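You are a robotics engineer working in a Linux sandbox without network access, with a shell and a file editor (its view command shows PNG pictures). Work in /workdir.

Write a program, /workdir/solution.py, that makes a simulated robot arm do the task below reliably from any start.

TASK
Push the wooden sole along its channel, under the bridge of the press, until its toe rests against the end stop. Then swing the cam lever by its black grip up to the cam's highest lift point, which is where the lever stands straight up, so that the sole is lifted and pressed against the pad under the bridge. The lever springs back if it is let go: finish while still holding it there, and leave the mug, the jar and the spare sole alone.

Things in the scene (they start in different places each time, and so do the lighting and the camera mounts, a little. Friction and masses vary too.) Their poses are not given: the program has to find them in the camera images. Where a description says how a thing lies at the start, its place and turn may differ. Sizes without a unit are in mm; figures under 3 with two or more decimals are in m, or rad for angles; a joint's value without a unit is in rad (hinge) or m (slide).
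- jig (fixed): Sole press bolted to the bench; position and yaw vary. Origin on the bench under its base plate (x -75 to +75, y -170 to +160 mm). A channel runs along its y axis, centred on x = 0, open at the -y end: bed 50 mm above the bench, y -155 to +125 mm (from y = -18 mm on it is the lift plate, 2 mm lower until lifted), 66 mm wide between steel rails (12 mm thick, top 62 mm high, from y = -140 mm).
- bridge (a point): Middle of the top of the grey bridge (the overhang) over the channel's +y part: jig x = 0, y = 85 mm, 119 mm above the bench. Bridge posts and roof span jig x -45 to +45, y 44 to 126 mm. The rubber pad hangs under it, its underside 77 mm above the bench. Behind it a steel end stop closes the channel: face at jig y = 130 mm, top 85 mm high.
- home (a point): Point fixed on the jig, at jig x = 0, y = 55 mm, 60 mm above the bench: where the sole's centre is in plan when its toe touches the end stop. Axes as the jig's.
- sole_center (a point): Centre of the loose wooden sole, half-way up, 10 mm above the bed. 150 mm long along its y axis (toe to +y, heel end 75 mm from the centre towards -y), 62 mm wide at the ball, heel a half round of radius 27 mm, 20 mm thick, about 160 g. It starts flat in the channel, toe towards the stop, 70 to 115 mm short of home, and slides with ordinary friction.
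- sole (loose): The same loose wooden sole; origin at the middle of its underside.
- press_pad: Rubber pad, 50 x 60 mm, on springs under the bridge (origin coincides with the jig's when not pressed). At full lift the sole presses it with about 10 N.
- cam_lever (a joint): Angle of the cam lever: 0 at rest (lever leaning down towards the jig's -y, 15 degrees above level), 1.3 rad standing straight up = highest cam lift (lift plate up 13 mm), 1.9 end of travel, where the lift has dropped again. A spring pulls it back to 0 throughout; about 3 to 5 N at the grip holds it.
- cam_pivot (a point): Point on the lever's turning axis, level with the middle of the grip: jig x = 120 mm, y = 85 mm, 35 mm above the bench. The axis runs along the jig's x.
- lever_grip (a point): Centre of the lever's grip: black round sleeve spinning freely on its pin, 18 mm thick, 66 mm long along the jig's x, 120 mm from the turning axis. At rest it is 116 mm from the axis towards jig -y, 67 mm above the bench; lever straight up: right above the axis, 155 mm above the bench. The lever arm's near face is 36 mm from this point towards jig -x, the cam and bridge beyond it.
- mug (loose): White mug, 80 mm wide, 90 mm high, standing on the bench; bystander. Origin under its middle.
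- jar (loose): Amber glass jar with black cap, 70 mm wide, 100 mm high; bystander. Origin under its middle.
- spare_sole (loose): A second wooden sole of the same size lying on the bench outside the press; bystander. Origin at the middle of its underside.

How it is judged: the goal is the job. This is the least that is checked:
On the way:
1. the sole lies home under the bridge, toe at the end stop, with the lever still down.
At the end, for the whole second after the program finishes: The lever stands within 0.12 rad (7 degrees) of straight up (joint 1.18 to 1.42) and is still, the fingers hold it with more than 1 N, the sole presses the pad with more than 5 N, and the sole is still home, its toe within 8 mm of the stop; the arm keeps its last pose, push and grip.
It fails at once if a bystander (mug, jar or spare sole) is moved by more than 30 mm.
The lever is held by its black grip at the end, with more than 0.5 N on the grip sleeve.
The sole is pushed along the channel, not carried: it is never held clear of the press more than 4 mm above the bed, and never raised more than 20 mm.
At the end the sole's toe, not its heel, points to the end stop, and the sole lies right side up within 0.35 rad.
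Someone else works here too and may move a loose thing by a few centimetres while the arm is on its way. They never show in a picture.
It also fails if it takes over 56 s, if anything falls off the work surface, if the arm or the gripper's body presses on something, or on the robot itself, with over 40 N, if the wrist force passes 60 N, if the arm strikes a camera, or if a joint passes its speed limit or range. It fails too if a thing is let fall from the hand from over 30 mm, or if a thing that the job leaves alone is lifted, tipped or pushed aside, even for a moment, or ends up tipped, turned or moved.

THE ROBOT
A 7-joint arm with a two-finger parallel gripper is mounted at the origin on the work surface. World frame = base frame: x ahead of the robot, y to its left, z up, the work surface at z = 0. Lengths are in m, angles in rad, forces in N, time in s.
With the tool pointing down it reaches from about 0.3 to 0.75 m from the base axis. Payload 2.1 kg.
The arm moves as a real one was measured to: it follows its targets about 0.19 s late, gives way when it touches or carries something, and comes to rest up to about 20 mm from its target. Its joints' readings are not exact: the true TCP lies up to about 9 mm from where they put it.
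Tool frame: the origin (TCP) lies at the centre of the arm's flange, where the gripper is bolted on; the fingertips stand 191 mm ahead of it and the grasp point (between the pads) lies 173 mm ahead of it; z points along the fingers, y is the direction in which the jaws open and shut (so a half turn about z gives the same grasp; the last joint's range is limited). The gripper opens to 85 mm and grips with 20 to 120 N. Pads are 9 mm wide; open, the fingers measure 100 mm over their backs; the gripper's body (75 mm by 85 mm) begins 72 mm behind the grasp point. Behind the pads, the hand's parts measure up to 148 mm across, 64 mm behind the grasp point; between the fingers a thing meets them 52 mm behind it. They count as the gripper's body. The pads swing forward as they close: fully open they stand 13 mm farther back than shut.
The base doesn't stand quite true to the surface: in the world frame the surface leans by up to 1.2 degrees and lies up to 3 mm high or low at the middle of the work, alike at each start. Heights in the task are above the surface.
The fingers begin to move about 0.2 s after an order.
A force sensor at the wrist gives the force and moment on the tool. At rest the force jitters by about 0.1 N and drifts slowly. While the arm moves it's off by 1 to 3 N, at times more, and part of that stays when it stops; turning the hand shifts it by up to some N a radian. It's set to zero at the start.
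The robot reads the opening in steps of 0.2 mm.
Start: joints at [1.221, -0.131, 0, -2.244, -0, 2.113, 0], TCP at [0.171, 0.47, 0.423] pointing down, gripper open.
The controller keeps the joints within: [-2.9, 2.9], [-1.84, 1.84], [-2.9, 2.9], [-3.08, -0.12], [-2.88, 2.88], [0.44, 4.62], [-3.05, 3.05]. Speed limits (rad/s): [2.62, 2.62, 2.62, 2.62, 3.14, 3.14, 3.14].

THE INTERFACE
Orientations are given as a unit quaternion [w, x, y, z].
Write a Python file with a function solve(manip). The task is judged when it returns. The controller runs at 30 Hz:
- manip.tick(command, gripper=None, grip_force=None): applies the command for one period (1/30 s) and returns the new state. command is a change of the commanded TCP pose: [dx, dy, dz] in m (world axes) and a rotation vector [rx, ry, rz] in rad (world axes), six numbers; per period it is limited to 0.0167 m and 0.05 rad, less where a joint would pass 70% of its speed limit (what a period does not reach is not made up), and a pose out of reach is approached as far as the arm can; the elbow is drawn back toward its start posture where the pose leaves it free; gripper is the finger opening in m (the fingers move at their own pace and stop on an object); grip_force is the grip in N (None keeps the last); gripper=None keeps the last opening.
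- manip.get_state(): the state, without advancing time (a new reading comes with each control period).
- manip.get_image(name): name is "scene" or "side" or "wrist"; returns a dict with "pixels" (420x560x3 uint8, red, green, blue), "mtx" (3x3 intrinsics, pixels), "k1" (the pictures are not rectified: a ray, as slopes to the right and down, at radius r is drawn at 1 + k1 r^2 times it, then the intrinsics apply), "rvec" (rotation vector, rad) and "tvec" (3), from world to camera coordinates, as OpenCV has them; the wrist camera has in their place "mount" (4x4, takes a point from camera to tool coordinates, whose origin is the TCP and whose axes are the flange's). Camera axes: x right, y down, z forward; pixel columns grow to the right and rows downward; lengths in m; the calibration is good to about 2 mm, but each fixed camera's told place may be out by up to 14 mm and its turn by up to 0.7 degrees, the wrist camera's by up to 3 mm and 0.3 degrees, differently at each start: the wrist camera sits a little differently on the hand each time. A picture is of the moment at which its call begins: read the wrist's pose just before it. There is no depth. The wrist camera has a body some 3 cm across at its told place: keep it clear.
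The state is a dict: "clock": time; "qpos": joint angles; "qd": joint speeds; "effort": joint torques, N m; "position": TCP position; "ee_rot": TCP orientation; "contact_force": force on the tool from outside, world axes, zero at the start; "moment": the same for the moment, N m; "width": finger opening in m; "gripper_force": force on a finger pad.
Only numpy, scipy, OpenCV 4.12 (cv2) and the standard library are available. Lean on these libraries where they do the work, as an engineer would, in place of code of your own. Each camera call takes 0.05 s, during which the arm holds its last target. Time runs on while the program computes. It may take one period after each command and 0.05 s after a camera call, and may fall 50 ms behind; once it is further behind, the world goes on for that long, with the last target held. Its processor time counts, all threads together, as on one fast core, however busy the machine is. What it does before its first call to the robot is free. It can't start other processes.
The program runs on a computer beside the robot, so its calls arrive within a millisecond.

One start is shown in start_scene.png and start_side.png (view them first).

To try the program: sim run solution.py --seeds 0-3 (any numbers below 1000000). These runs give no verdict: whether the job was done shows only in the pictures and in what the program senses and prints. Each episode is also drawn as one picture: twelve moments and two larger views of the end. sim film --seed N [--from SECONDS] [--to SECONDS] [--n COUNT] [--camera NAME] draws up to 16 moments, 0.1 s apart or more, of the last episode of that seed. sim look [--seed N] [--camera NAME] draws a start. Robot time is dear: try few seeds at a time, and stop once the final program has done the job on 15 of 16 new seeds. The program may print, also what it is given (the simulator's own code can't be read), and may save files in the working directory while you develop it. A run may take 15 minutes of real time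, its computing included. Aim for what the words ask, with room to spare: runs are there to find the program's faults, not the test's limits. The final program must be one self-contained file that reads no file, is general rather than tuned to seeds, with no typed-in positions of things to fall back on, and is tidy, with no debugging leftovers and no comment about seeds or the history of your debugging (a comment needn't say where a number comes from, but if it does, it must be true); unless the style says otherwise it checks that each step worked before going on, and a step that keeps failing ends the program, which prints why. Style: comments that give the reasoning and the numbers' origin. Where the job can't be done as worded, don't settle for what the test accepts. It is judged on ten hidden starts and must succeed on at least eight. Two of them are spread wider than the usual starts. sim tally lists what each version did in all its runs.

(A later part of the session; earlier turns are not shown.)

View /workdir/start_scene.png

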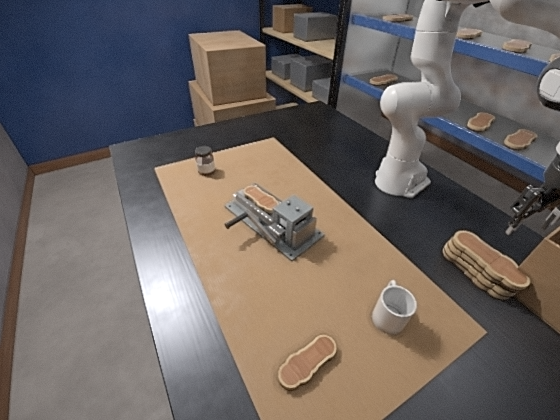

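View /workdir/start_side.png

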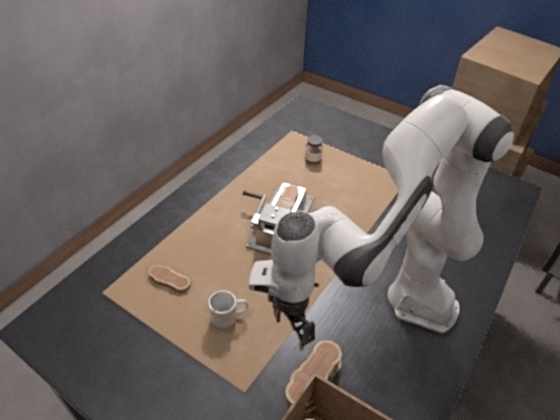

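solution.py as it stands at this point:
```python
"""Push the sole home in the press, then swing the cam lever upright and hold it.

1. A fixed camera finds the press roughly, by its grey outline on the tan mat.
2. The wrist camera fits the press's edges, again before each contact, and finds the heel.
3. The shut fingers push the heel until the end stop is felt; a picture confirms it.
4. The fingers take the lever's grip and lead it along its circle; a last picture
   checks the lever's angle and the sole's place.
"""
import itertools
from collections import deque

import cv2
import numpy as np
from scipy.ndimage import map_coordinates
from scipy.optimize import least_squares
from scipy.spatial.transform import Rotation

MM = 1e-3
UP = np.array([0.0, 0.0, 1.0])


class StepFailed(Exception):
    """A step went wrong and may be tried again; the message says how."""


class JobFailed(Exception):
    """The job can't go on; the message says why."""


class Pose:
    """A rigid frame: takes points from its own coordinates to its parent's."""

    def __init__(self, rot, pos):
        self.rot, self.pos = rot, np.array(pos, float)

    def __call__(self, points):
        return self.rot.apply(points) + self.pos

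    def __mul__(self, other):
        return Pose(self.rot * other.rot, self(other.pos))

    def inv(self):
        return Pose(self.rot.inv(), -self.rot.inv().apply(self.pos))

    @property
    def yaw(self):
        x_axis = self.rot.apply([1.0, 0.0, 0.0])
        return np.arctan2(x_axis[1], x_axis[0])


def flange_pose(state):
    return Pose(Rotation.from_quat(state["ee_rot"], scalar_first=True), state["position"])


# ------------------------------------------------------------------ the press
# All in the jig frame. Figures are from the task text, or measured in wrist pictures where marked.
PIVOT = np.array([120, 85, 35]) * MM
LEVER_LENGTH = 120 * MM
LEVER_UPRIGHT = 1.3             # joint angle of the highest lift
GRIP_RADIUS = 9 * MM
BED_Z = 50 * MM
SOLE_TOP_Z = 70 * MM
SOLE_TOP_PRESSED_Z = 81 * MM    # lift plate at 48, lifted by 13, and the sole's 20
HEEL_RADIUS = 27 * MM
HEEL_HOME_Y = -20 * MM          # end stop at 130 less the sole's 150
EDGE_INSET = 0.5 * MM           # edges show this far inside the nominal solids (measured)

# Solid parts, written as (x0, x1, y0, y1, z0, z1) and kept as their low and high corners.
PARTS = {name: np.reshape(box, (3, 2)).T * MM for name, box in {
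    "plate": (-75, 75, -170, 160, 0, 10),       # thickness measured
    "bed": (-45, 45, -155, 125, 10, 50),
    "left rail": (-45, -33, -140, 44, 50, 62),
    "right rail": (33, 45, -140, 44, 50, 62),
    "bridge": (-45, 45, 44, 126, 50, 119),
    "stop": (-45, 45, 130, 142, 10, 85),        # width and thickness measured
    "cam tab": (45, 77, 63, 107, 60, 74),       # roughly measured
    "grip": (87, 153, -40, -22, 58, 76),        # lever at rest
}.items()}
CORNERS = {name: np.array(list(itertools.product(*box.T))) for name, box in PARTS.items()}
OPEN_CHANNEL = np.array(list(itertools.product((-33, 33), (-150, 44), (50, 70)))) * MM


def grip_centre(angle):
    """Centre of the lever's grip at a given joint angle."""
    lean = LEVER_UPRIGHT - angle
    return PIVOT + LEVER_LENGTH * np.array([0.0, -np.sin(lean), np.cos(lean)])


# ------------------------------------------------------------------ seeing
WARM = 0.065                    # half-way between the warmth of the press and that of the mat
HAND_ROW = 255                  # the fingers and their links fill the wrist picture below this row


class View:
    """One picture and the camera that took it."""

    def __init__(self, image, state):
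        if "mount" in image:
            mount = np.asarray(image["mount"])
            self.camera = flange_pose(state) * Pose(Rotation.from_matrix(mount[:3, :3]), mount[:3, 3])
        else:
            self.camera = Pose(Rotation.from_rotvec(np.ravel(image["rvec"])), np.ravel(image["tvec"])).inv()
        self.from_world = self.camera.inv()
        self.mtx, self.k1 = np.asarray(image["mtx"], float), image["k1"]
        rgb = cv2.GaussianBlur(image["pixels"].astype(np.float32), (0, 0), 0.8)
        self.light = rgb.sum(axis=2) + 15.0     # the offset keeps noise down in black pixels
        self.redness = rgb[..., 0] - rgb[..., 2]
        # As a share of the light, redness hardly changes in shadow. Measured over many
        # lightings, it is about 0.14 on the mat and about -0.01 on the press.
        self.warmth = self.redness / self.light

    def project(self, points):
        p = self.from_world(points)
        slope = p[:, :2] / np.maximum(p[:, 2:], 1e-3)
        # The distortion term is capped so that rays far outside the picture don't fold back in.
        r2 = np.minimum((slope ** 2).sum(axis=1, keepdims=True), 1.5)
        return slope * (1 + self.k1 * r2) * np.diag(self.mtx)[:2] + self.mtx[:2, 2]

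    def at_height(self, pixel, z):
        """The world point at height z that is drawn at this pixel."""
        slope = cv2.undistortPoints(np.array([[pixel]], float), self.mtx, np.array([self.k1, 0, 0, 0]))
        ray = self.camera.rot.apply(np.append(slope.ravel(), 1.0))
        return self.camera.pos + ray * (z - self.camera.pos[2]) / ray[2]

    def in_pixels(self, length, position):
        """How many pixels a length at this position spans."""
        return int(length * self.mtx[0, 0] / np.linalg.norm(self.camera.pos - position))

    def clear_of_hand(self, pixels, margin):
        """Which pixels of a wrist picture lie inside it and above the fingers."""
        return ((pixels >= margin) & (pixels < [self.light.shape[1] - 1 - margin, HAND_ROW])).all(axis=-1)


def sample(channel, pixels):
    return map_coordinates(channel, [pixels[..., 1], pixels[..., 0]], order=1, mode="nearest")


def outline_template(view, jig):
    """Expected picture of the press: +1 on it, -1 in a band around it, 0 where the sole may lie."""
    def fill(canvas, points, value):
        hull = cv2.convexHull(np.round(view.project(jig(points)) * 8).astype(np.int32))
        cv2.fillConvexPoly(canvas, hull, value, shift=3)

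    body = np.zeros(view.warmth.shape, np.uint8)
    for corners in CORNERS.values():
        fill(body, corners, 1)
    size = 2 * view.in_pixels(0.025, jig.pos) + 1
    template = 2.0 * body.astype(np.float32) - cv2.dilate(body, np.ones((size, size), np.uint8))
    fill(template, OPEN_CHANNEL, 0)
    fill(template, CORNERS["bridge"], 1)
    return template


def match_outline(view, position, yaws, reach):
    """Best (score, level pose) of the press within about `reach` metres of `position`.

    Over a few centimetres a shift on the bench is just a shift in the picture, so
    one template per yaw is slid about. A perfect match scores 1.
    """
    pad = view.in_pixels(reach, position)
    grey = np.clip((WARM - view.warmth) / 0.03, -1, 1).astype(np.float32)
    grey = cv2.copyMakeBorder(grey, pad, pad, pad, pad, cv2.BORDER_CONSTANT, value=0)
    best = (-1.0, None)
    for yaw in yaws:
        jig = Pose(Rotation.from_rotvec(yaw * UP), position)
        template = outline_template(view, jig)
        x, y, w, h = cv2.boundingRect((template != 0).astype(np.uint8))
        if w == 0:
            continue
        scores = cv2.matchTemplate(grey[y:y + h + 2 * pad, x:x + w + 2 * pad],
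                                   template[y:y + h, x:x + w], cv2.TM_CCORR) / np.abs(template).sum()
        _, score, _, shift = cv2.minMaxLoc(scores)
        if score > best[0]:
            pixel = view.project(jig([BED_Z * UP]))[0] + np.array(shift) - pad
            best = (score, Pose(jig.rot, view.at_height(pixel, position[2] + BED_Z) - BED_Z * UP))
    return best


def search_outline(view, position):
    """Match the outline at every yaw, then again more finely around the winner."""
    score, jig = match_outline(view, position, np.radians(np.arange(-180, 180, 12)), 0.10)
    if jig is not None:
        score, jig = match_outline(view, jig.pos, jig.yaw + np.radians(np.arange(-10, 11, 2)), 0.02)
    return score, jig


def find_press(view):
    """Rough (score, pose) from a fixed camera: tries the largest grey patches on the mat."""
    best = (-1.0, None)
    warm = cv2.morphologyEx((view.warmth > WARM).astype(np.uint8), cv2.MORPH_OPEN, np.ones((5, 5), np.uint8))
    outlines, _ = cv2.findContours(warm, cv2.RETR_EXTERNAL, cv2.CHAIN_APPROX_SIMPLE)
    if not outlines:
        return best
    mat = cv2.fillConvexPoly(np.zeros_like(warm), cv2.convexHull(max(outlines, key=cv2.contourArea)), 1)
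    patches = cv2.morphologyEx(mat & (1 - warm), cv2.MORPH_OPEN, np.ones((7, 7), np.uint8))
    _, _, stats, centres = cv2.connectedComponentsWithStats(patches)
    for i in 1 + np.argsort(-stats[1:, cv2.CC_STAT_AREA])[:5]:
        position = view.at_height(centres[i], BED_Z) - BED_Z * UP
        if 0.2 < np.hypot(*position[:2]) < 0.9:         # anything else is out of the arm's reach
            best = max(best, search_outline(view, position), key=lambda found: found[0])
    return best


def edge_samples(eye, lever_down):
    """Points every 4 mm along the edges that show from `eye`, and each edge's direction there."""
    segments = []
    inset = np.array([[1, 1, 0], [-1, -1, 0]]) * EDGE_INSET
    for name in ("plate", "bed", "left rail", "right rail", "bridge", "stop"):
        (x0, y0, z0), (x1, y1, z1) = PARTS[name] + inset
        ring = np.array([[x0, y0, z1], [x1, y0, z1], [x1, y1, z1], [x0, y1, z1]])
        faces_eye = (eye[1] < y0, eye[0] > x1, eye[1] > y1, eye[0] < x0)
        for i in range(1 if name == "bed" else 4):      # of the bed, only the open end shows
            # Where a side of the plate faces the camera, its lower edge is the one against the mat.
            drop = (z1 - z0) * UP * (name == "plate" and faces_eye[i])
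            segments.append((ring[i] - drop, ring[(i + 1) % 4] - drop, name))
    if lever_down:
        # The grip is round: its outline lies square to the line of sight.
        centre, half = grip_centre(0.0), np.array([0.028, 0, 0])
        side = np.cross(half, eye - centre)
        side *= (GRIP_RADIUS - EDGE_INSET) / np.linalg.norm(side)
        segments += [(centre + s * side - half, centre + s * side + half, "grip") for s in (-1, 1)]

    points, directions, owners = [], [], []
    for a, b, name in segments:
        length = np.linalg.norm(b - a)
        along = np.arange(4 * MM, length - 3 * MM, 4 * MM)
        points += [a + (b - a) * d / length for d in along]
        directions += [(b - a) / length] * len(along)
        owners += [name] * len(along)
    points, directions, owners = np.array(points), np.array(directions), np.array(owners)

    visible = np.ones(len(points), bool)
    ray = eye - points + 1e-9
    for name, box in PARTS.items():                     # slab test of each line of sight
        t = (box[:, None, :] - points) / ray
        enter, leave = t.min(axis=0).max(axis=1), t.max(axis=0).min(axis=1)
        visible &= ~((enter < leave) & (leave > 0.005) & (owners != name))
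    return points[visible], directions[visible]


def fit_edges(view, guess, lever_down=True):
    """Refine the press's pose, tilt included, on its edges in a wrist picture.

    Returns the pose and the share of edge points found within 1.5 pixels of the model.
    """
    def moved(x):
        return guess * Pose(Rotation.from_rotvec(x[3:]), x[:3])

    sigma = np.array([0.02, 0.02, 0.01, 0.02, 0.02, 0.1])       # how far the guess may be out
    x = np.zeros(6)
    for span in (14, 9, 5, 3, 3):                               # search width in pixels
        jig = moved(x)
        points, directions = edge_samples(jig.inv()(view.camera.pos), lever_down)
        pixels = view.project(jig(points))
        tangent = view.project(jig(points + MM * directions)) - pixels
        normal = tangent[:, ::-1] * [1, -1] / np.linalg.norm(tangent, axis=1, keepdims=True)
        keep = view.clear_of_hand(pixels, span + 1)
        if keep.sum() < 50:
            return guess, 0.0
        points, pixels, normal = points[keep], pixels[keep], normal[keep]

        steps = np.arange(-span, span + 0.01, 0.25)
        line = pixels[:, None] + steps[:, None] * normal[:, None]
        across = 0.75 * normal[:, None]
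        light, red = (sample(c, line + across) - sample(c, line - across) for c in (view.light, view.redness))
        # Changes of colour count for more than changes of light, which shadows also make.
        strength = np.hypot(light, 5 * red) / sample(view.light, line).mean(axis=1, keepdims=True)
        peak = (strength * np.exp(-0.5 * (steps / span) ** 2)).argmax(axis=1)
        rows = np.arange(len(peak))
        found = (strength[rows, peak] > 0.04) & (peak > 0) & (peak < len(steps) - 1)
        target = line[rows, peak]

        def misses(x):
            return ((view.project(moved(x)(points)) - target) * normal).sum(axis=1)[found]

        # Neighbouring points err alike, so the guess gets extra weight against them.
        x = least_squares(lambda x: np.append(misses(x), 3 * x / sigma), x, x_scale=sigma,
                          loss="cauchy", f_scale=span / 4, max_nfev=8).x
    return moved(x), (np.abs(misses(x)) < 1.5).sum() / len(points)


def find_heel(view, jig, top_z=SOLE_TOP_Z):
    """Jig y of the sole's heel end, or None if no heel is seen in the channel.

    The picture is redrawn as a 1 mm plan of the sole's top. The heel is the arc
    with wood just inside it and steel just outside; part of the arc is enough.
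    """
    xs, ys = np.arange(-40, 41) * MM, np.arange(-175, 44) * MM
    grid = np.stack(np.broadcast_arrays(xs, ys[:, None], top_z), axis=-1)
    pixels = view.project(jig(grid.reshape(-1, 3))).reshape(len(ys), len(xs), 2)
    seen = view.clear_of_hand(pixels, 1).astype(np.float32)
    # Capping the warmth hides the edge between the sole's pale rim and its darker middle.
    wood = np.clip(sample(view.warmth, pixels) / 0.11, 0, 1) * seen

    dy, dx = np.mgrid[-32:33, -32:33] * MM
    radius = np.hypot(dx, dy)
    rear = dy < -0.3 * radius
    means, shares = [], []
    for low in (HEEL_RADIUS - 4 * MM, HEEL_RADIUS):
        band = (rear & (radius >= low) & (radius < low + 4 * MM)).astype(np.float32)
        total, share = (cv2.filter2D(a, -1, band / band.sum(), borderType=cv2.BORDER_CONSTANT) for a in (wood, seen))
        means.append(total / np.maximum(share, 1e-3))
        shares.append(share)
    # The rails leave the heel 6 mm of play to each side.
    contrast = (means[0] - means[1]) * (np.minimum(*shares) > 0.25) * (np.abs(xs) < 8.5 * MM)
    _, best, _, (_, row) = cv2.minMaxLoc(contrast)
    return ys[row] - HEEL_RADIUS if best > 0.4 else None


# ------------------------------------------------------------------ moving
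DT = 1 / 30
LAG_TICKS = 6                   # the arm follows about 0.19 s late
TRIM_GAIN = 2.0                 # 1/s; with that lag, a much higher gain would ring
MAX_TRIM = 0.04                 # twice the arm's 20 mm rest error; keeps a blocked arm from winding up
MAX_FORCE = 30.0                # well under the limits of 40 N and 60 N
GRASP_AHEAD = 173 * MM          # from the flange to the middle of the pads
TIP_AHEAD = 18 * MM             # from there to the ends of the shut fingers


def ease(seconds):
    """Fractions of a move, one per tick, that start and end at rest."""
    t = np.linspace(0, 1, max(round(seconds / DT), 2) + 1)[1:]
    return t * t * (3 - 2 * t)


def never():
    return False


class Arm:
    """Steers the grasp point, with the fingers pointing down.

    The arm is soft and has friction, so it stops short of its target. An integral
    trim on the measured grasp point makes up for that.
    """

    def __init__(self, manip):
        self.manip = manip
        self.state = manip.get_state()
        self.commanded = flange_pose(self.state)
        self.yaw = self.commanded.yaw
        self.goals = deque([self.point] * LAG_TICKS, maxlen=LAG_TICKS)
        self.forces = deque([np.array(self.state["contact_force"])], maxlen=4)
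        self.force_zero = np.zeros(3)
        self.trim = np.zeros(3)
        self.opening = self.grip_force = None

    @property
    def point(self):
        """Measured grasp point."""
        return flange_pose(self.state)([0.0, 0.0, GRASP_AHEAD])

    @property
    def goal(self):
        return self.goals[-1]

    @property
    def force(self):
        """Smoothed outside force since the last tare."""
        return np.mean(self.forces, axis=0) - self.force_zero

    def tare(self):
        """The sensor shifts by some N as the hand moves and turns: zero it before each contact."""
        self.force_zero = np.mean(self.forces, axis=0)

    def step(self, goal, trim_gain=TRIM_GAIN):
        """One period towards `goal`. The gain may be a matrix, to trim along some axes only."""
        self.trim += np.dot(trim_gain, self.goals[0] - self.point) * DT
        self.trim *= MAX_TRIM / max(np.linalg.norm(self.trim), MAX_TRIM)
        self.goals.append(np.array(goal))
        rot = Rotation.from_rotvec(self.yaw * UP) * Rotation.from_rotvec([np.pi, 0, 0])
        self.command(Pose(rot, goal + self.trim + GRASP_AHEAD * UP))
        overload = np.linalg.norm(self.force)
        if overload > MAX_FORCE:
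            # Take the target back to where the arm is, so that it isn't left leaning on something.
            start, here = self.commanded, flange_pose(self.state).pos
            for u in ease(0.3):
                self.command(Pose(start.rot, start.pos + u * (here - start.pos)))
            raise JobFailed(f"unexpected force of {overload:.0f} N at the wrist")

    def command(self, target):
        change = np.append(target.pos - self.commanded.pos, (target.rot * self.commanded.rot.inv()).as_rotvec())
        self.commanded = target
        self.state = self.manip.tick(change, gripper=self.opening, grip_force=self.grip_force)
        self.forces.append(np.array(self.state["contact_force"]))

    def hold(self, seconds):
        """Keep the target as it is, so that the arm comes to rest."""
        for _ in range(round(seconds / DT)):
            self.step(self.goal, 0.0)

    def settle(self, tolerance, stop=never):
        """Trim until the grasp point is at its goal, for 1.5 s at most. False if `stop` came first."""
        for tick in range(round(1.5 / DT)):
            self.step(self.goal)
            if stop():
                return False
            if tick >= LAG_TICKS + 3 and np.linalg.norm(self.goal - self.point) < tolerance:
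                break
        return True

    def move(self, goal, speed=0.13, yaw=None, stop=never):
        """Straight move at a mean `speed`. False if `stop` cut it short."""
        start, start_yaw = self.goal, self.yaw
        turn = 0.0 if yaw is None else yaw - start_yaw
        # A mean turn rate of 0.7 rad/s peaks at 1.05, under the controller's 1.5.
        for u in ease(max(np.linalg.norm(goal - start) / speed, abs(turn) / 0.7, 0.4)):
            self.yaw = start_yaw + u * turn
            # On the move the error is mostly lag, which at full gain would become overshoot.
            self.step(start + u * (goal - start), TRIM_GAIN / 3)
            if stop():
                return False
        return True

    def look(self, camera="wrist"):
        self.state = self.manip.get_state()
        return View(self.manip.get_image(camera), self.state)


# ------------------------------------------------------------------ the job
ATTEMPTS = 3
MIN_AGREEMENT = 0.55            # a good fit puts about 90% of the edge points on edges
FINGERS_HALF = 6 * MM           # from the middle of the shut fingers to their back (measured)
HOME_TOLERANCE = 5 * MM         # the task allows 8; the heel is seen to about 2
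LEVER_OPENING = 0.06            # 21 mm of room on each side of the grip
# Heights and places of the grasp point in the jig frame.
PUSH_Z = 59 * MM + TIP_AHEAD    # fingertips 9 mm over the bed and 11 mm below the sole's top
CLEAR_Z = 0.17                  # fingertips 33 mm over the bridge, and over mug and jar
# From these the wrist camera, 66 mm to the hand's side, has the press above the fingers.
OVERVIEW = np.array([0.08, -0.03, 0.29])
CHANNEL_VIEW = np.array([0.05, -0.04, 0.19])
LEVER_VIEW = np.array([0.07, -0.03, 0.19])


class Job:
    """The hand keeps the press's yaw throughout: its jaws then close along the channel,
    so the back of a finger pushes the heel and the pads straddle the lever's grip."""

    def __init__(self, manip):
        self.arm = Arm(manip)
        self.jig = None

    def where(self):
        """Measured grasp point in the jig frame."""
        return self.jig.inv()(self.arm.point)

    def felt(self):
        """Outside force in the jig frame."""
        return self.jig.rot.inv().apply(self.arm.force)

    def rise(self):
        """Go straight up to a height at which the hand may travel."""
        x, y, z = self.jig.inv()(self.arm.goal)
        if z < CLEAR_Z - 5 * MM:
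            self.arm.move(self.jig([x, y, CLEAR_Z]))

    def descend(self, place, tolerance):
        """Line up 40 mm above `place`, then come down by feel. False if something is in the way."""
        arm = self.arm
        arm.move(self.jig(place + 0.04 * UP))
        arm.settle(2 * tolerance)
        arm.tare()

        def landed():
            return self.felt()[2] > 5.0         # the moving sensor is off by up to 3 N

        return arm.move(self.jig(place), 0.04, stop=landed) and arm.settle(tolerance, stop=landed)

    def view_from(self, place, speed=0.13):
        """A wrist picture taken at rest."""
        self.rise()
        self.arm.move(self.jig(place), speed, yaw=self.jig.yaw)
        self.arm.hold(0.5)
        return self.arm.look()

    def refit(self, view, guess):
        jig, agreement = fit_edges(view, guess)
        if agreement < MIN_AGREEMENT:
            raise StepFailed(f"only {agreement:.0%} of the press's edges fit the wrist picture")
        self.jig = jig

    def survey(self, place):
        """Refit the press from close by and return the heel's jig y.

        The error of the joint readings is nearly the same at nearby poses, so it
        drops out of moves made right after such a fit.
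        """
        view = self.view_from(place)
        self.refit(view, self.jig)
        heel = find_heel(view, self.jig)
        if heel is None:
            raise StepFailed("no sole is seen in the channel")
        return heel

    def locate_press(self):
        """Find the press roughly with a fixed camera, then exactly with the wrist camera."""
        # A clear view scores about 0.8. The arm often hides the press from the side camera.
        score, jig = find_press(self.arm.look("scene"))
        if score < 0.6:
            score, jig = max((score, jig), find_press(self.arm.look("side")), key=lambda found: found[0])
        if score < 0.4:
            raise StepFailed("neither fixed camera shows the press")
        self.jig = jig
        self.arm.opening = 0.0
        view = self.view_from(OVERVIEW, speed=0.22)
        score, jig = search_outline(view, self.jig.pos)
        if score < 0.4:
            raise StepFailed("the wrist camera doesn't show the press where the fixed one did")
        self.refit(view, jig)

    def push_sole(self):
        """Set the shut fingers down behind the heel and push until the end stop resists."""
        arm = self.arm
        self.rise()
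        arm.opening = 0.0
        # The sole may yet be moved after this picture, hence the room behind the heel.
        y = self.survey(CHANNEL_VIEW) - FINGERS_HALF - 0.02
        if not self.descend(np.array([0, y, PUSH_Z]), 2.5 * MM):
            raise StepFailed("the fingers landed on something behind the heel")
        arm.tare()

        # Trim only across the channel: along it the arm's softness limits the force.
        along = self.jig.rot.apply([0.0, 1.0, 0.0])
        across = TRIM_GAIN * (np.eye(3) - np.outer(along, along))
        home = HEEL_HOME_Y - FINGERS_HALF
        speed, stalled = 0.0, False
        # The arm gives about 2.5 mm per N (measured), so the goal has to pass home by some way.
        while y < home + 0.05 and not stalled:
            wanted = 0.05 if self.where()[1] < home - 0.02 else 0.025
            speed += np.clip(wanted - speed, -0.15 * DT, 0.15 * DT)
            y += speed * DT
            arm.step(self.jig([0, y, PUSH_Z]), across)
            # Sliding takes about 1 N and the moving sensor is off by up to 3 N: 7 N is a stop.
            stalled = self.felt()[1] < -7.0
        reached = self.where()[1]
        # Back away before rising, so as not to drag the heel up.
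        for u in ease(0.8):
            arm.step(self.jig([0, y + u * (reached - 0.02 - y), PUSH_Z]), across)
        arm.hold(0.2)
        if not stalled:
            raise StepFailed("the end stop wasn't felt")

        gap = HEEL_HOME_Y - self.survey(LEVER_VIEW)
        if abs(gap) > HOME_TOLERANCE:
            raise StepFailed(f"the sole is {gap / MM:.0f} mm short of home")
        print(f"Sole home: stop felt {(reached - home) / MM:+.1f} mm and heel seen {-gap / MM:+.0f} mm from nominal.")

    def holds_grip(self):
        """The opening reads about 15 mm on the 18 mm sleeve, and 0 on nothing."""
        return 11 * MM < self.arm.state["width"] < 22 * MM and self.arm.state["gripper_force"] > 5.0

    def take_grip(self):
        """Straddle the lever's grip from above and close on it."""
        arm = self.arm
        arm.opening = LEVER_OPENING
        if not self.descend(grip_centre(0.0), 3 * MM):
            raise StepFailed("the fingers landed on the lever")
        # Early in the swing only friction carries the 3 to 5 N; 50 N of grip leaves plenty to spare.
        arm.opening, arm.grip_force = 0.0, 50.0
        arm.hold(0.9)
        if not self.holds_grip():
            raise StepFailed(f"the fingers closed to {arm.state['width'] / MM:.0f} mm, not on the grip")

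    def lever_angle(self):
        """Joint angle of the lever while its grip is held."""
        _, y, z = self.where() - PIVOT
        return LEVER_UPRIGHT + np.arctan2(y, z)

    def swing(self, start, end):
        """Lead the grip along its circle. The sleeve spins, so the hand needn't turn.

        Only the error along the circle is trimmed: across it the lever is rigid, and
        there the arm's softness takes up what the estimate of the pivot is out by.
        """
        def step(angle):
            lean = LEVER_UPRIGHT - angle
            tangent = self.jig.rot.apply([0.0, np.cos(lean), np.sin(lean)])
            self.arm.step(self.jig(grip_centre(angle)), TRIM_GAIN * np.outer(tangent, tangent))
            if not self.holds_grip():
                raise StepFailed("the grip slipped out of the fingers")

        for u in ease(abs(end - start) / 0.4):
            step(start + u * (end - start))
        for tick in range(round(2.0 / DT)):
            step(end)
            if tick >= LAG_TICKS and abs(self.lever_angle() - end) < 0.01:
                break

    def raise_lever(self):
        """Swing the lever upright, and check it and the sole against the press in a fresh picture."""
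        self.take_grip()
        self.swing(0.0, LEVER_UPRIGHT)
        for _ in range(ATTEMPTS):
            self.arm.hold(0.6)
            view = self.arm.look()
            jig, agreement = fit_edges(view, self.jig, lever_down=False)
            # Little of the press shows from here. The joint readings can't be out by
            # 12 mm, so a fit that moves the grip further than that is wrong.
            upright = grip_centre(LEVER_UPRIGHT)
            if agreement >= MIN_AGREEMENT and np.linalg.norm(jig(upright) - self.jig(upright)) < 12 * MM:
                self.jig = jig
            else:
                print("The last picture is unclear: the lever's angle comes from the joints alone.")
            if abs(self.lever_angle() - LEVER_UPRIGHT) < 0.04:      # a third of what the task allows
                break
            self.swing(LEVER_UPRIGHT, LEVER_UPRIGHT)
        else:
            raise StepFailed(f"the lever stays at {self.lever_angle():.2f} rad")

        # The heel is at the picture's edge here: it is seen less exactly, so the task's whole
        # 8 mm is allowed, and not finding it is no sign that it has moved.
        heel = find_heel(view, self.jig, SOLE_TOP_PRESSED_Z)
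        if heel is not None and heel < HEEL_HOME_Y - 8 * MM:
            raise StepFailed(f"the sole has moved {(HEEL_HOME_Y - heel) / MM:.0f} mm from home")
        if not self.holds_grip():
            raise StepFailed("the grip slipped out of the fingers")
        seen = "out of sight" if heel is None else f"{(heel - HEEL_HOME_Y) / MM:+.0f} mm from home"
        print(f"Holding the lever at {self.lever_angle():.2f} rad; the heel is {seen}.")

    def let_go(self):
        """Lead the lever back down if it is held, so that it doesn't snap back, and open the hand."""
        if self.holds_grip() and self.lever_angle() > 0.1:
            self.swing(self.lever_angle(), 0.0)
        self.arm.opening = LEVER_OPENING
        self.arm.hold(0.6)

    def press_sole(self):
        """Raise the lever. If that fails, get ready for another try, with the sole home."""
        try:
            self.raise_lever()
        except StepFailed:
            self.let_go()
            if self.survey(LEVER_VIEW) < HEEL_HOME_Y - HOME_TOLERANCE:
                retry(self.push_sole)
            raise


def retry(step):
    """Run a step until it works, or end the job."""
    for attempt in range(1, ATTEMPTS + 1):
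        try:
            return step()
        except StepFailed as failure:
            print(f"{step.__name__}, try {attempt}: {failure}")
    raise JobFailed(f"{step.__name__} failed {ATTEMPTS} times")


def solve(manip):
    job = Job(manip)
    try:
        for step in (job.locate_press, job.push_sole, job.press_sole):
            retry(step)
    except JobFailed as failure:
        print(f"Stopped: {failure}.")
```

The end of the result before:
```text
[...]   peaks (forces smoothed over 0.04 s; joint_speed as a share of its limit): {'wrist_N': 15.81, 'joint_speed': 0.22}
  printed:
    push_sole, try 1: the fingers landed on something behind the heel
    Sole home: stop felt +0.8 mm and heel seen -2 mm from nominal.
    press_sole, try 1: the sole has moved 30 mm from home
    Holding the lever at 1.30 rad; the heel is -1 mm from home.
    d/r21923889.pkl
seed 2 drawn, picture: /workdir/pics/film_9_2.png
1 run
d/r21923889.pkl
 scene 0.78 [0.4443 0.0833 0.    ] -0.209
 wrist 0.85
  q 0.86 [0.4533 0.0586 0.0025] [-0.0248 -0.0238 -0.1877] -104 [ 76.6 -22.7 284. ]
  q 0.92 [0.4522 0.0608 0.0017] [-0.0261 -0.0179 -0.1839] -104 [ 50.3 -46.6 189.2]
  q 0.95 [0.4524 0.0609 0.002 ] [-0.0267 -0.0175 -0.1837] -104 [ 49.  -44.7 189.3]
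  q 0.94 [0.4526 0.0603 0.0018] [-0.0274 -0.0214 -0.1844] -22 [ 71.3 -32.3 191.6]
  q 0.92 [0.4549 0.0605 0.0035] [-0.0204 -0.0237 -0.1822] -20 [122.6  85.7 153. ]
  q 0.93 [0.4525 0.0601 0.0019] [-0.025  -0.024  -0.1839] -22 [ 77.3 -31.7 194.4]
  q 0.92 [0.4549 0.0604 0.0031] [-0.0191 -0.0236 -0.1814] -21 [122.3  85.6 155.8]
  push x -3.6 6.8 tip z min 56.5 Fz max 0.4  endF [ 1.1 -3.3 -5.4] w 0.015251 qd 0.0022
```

```bash
cd /workdir; sed -i 's/^FINGERS_HALF = 6 \* MM /FINGERS_HALF = 5 * MM /' solution.py; sim run solution.py --seeds 5000-5007
```

```text
seed 5000: ran (23.15 s, 0.43 s of it while the program computed)
  peaks (forces smoothed over 0.04 s; joint_speed as a share of its limit): {'wrist_N': 8.32, 'joint_speed': 0.23}
  printed:
    Sole home: stop felt +2.1 mm and heel seen -1 mm from nominal.
    Holding the lever at 1.29 rad; the heel is +2 mm from home.
seed 5001: ran (23.19 s, 0.44 s of it while the program computed)
  peaks (forces smoothed over 0.04 s; joint_speed as a share of its limit): {'wrist_N': 9.1, 'joint_speed': 0.22}
  printed:
    Sole home: stop felt -0.0 mm and heel seen -0 mm from nominal.
    Holding the lever at 1.29 rad; the heel is +3 mm from home.
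seed 5002: ran (24.62 s, 0.44 s of it while the program computed)
  peaks (forces smoothed over 0.04 s; joint_speed as a share of its limit): {'wrist_N': 11.33, 'joint_speed': 0.22}
  printed:
    Sole home: stop felt -0.7 mm and heel seen -2 mm from nominal.
    Holding the lever at 1.30 rad; the heel is +0 mm from home.
seed 5003: ran (23.37 s, 0.48 s of it while the program computed)
  peaks (forces smoothed over 0.04 s; joint_speed as a share of its limit): {'wrist_N': 8.24, 'joint_speed': 0.22}
  printed:
    Sole home: stop felt +2.7 mm and heel seen -0 mm from nominal.
    Holding the lever at 1.31 rad; the heel is +2 mm from home.
seed 5004: ran (22.79 s, 0.54 s of it while the program computed)
  peaks (forces smoothed over 0.04 s; joint_speed as a share of its limit): {'wrist_N': 8.34, 'joint_speed': 0.23}
  printed:
    Sole home: stop felt +0.5 mm and heel seen -1 mm from nominal.
    Holding the lever at 1.30 rad; the heel is +0 mm from home.
seed 5005: ran (23.67 s, 0.45 s of it while the program computed)
  peaks (forces smoothed over 0.04 s; joint_speed as a share of its limit): {'wrist_N': 10.04, 'joint_speed': 0.24}
  printed:
    Sole home: stop felt +0.3 mm and heel seen -1 mm from nominal.
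    Holding the lever at 1.28 rad; the heel is +3 mm from home.
seed 5006: ran (22.85 s, 0.5 s of it while the program computed)
  peaks (forces smoothed over 0.04 s; joint_speed as a share of its limit): {'wrist_N': 8.4, 'joint_speed': 0.22}
  printed:
    Sole home: stop felt +2.4 mm and heel seen -1 mm from nominal.
    Holding the lever at 1.29 rad; the heel is +3 mm from home.
seed 5007: ran (23.71 s, 0.36 s of it while the program computed)
  peaks (forces smoothed over 0.04 s; joint_speed as a share of its limit): {'wrist_N': 8.47, 'joint_speed': 0.25}
  printed:
    Sole home: stop felt +4.2 mm and heel seen -1 mm from nominal.
    Holding the lever at 1.30 rad; the heel is +0 mm from home.
seed 5000 drawn, picture: /workdir/pics/film_17_5000.png
seed 5001 drawn, picture: /workdir/pics/film_17_5001.png
seed 5002 drawn, picture: /workdir/pics/film_17_5002.png
seed 5003 drawn, picture: /workdir/pics/film_17_5003.png
seed 5004 drawn, picture: /workdir/pics/film_17_5004.png
seed 5005 drawn, picture: /workdir/pics/film_17_5005.png
seed 5006 drawn, picture: /workdir/pics/film_17_5006.png
seed 5007 drawn, picture: /workdir/pics/film_17_5007.png
8 run
```

```bash
cd /workdir; sim run solution.py --seeds 5008-5015 | grep -v drawn; python3 -c "
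import cv2,glob,numpy as np
for k,rg in enumerate((range(5000,5008),range(5008,5016))):
    T=[]
    for s in rg:
        im=cv2.imread(glob.glob(f'pics/film_*_{s}.png')[0])
        T.append(np.hstack([np.vstack([im[:225,:300],im[450:675,900:]]),im[675:1125,100:450],im[675:1125,700:1100]]))
    cv2.imwrite(f'z{k}.png',np.vstack([np.hstack(T[i:i+2]) for i in range(0,8,2)]))"; sim tally
```

View /workdir/z0.png

View /workdir/z1.png

```text
seed 5008: ran (23.07 s, 0.45 s of it while the program computed)
  peaks (forces smoothed over 0.04 s; joint_speed as a share of its limit): {'wrist_N': 8.19, 'joint_speed': 0.24}
  printed:
    Sole home: stop felt +2.9 mm and heel seen -0 mm from nominal.
    Holding the lever at 1.29 rad; the heel is +3 mm from home.
seed 5009: ran (24.85 s, 0.47 s of it while the program computed)
  peaks (forces smoothed over 0.04 s; joint_speed as a share of its limit): {'wrist_N': 10.67, 'joint_speed': 0.23}
  printed:
    Sole home: stop felt +0.3 mm and heel seen -0 mm from nominal.
    Holding the lever at 1.30 rad; the heel is +0 mm from home.
seed 5010: ran (23.9 s, 0.55 s of it while the program computed)
  peaks (forces smoothed over 0.04 s; joint_speed as a share of its limit): {'wrist_N': 8.08, 'joint_speed': 0.25}
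  printed:
    Sole home: stop felt +2.3 mm and heel seen -1 mm from nominal.
    Holding the lever at 1.31 rad; the heel is +0 mm from home.
seed 5011: ran (23.58 s, 0.43 s of it while the program computed)
  peaks (forces smoothed over 0.04 s; joint_speed as a share of its limit): {'wrist_N': 8.06, 'joint_speed': 0.24}
  printed:
    Sole home: stop felt +0.3 mm and heel seen -0 mm from nominal.
    Holding the lever at 1.30 rad; the heel is +1 mm from home.
seed 5012: ran (23.94 s, 0.46 s of it while the program computed)
  peaks (forces smoothed over 0.04 s; joint_speed as a share of its limit): {'wrist_N': 7.9, 'joint_speed': 0.26}
  printed:
    Sole home: stop felt +2.6 mm and heel seen -0 mm from nominal.
    Holding the lever at 1.29 rad; the heel is +1 mm from home.
seed 5013: ran (24.41 s, 0.59 s of it while the program computed)
  peaks (forces smoothed over 0.04 s; joint_speed as a share of its limit): {'wrist_N': 8.88, 'joint_speed': 0.23}
  printed:
    Sole home: stop felt +1.4 mm and heel seen -1 mm from nominal.
    Holding the lever at 1.28 rad; the heel is +3 mm from home.
seed 5014: ran (22.59 s, 0.34 s of it while the program computed)
  peaks (forces smoothed over 0.04 s; joint_speed as a share of its limit): {'wrist_N': 8.57, 'joint_speed': 0.24}
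  printed:
    Sole home: stop felt +0.7 mm and heel seen -0 mm from nominal.
    Holding the lever at 1.29 rad; the heel is +1 mm from home.
seed 5015: ran (23.81 s, 0.59 s of it while the program computed)
  peaks (forces smoothed over 0.04 s; joint_speed as a share of its limit): {'wrist_N': 9.33, 'joint_speed': 0.23}
  printed:
    Sole home: stop felt +0.5 mm and heel seen -1 mm from nominal.
    Holding the lever at 1.29 rad; the heel is +4 mm from home.
8 run
version 1, ex1.py: 1 runs, on seeds 0; peak wrist force 0 N, highest fall 0 mm, largest shift of a thing to be left alone 0 mm
version 2, ex1.py: 2 runs, on seeds 0-1; peak wrist force 1 N, highest fall 0 mm, largest shift of a thing to be left alone 0 mm
version 3, dev.py: 1 runs, on seeds 0; peak wrist force 9 N, highest fall 0 mm, largest shift of a thing to be left alone 0 mm
version 4, dev.py: 4 runs, on seeds 101,106,109,115; peak wrist force 9 N, highest fall 0 mm, largest shift of a thing to be left alone 0 mm
version 5, dev.py: 1 runs, on seeds 2; peak wrist force 16 N, highest fall 0 mm, largest shift of a thing to be left alone 0 mm
version 6, solution.py as it stands: 16 runs, on seeds 5000-5015; peak wrist force 11 N, highest fall 0 mm, largest shift of a thing to be left alone 0 mm
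```

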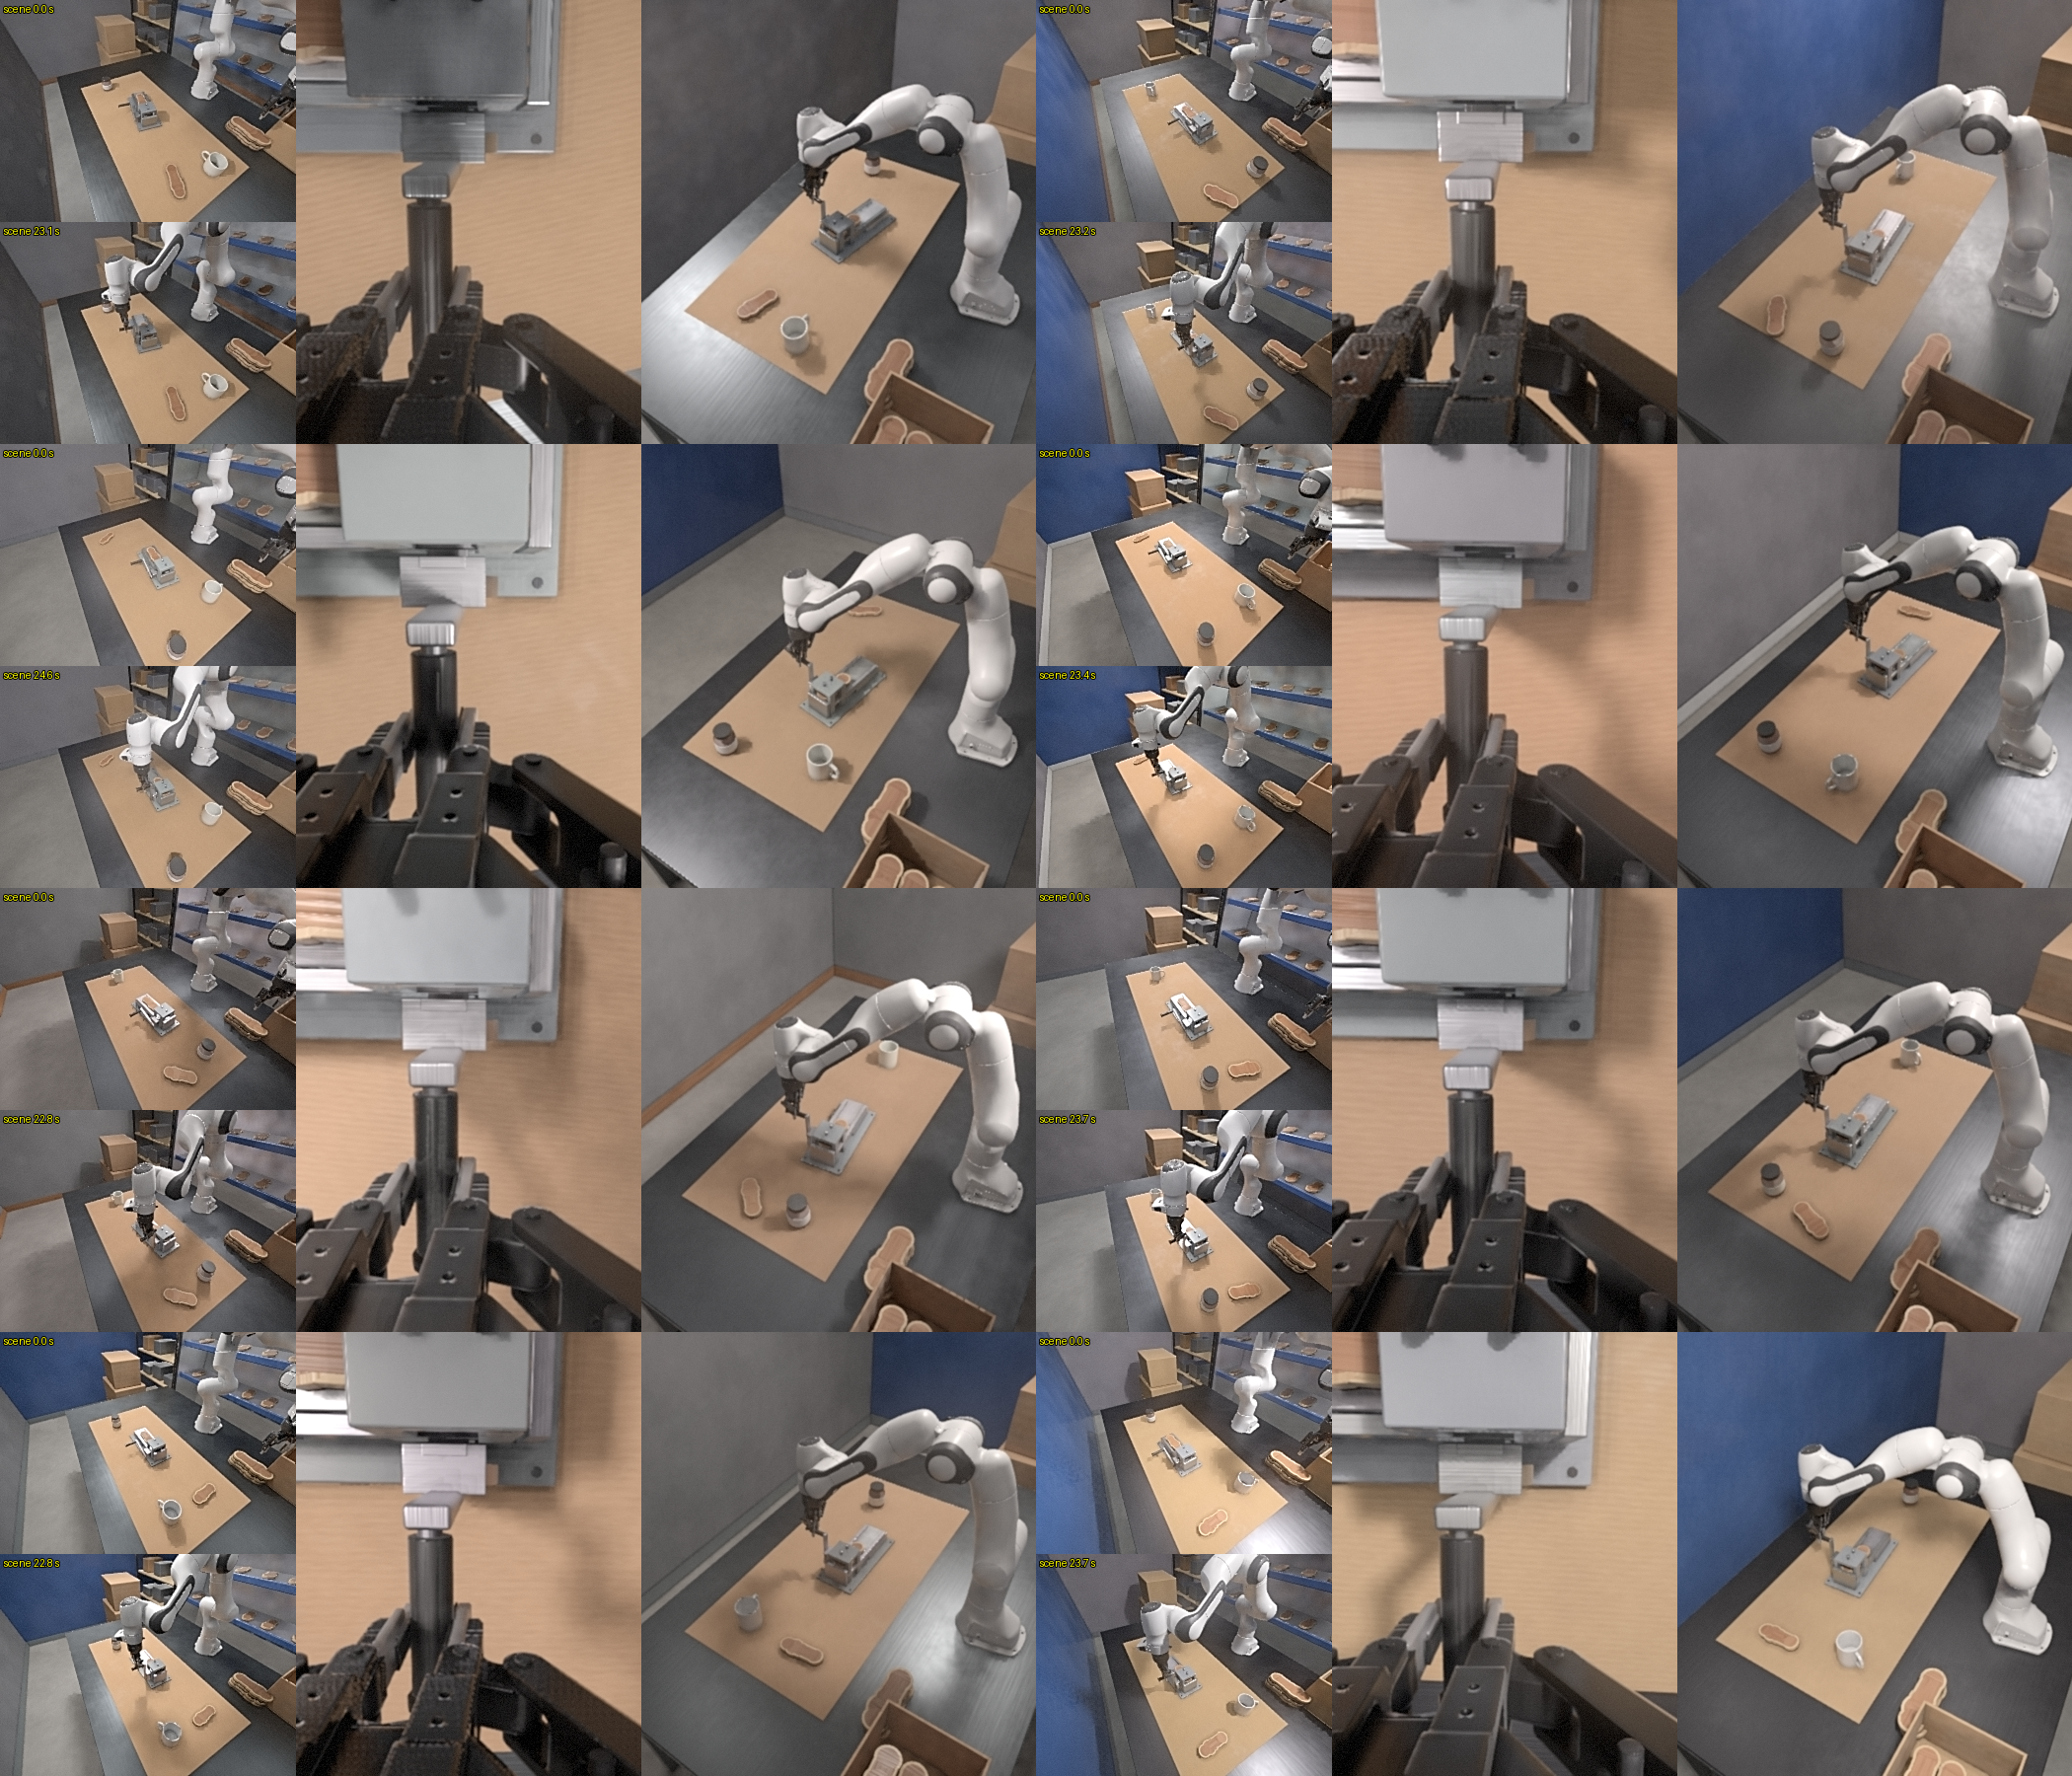

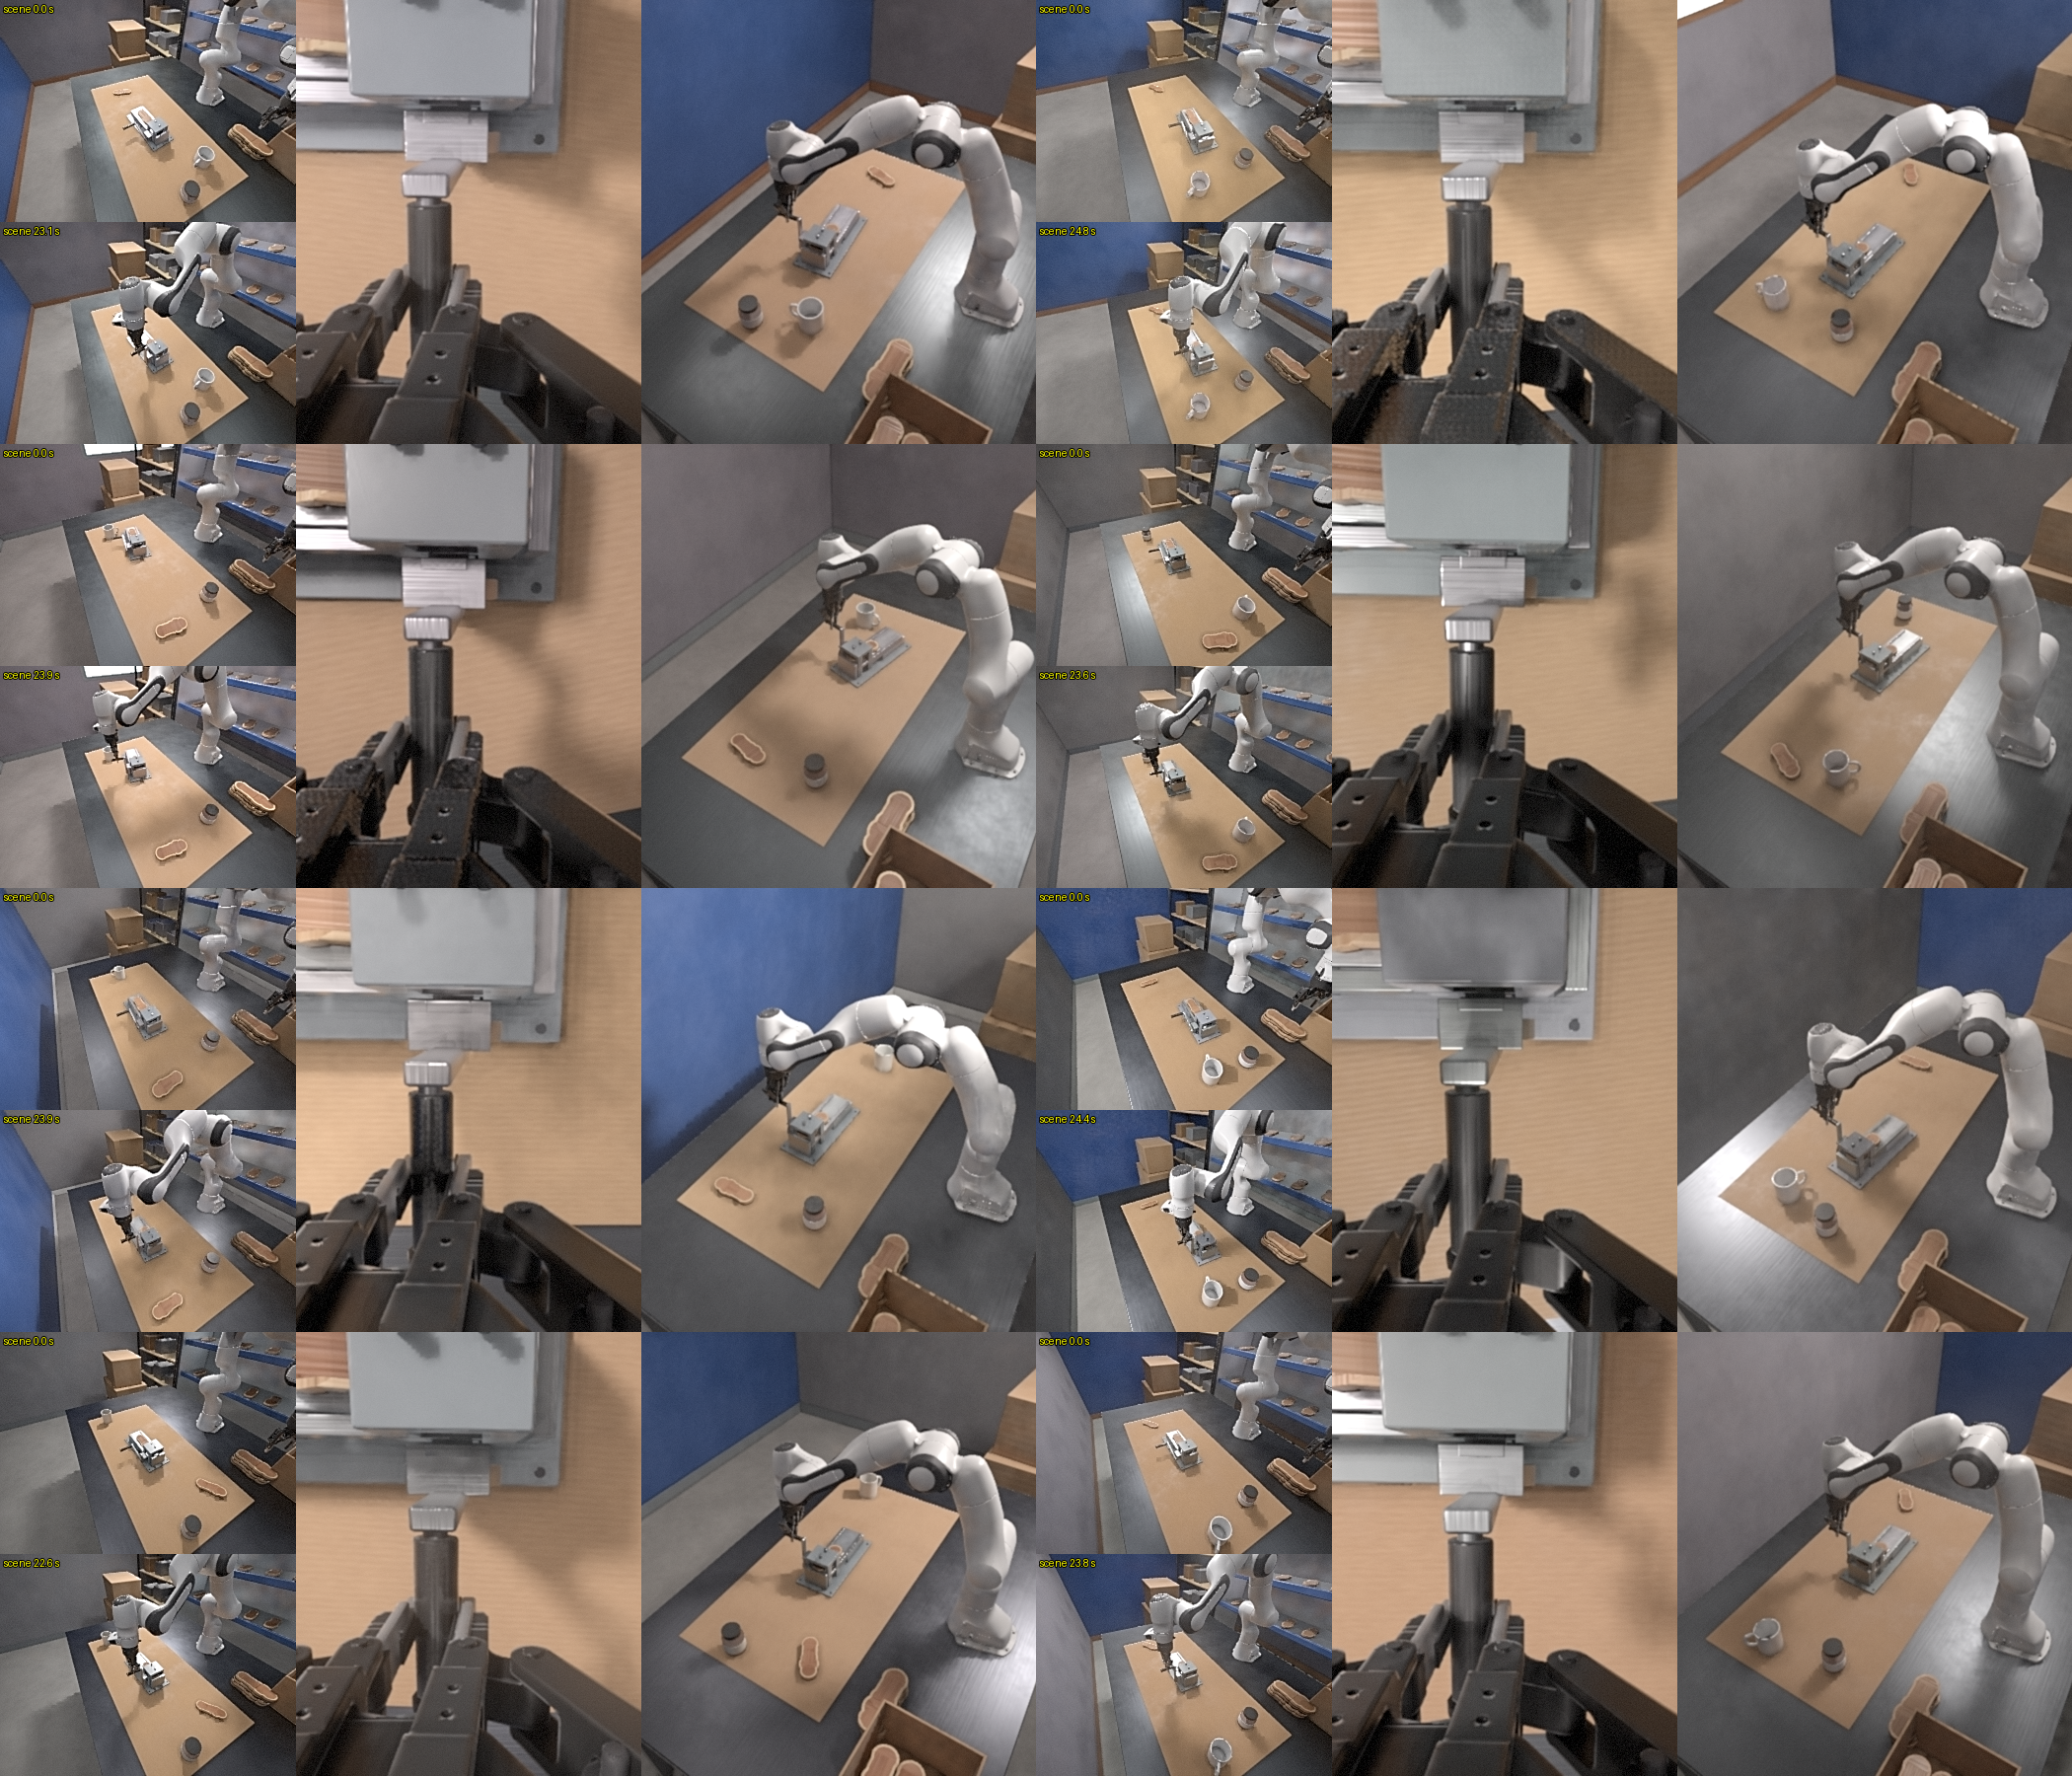

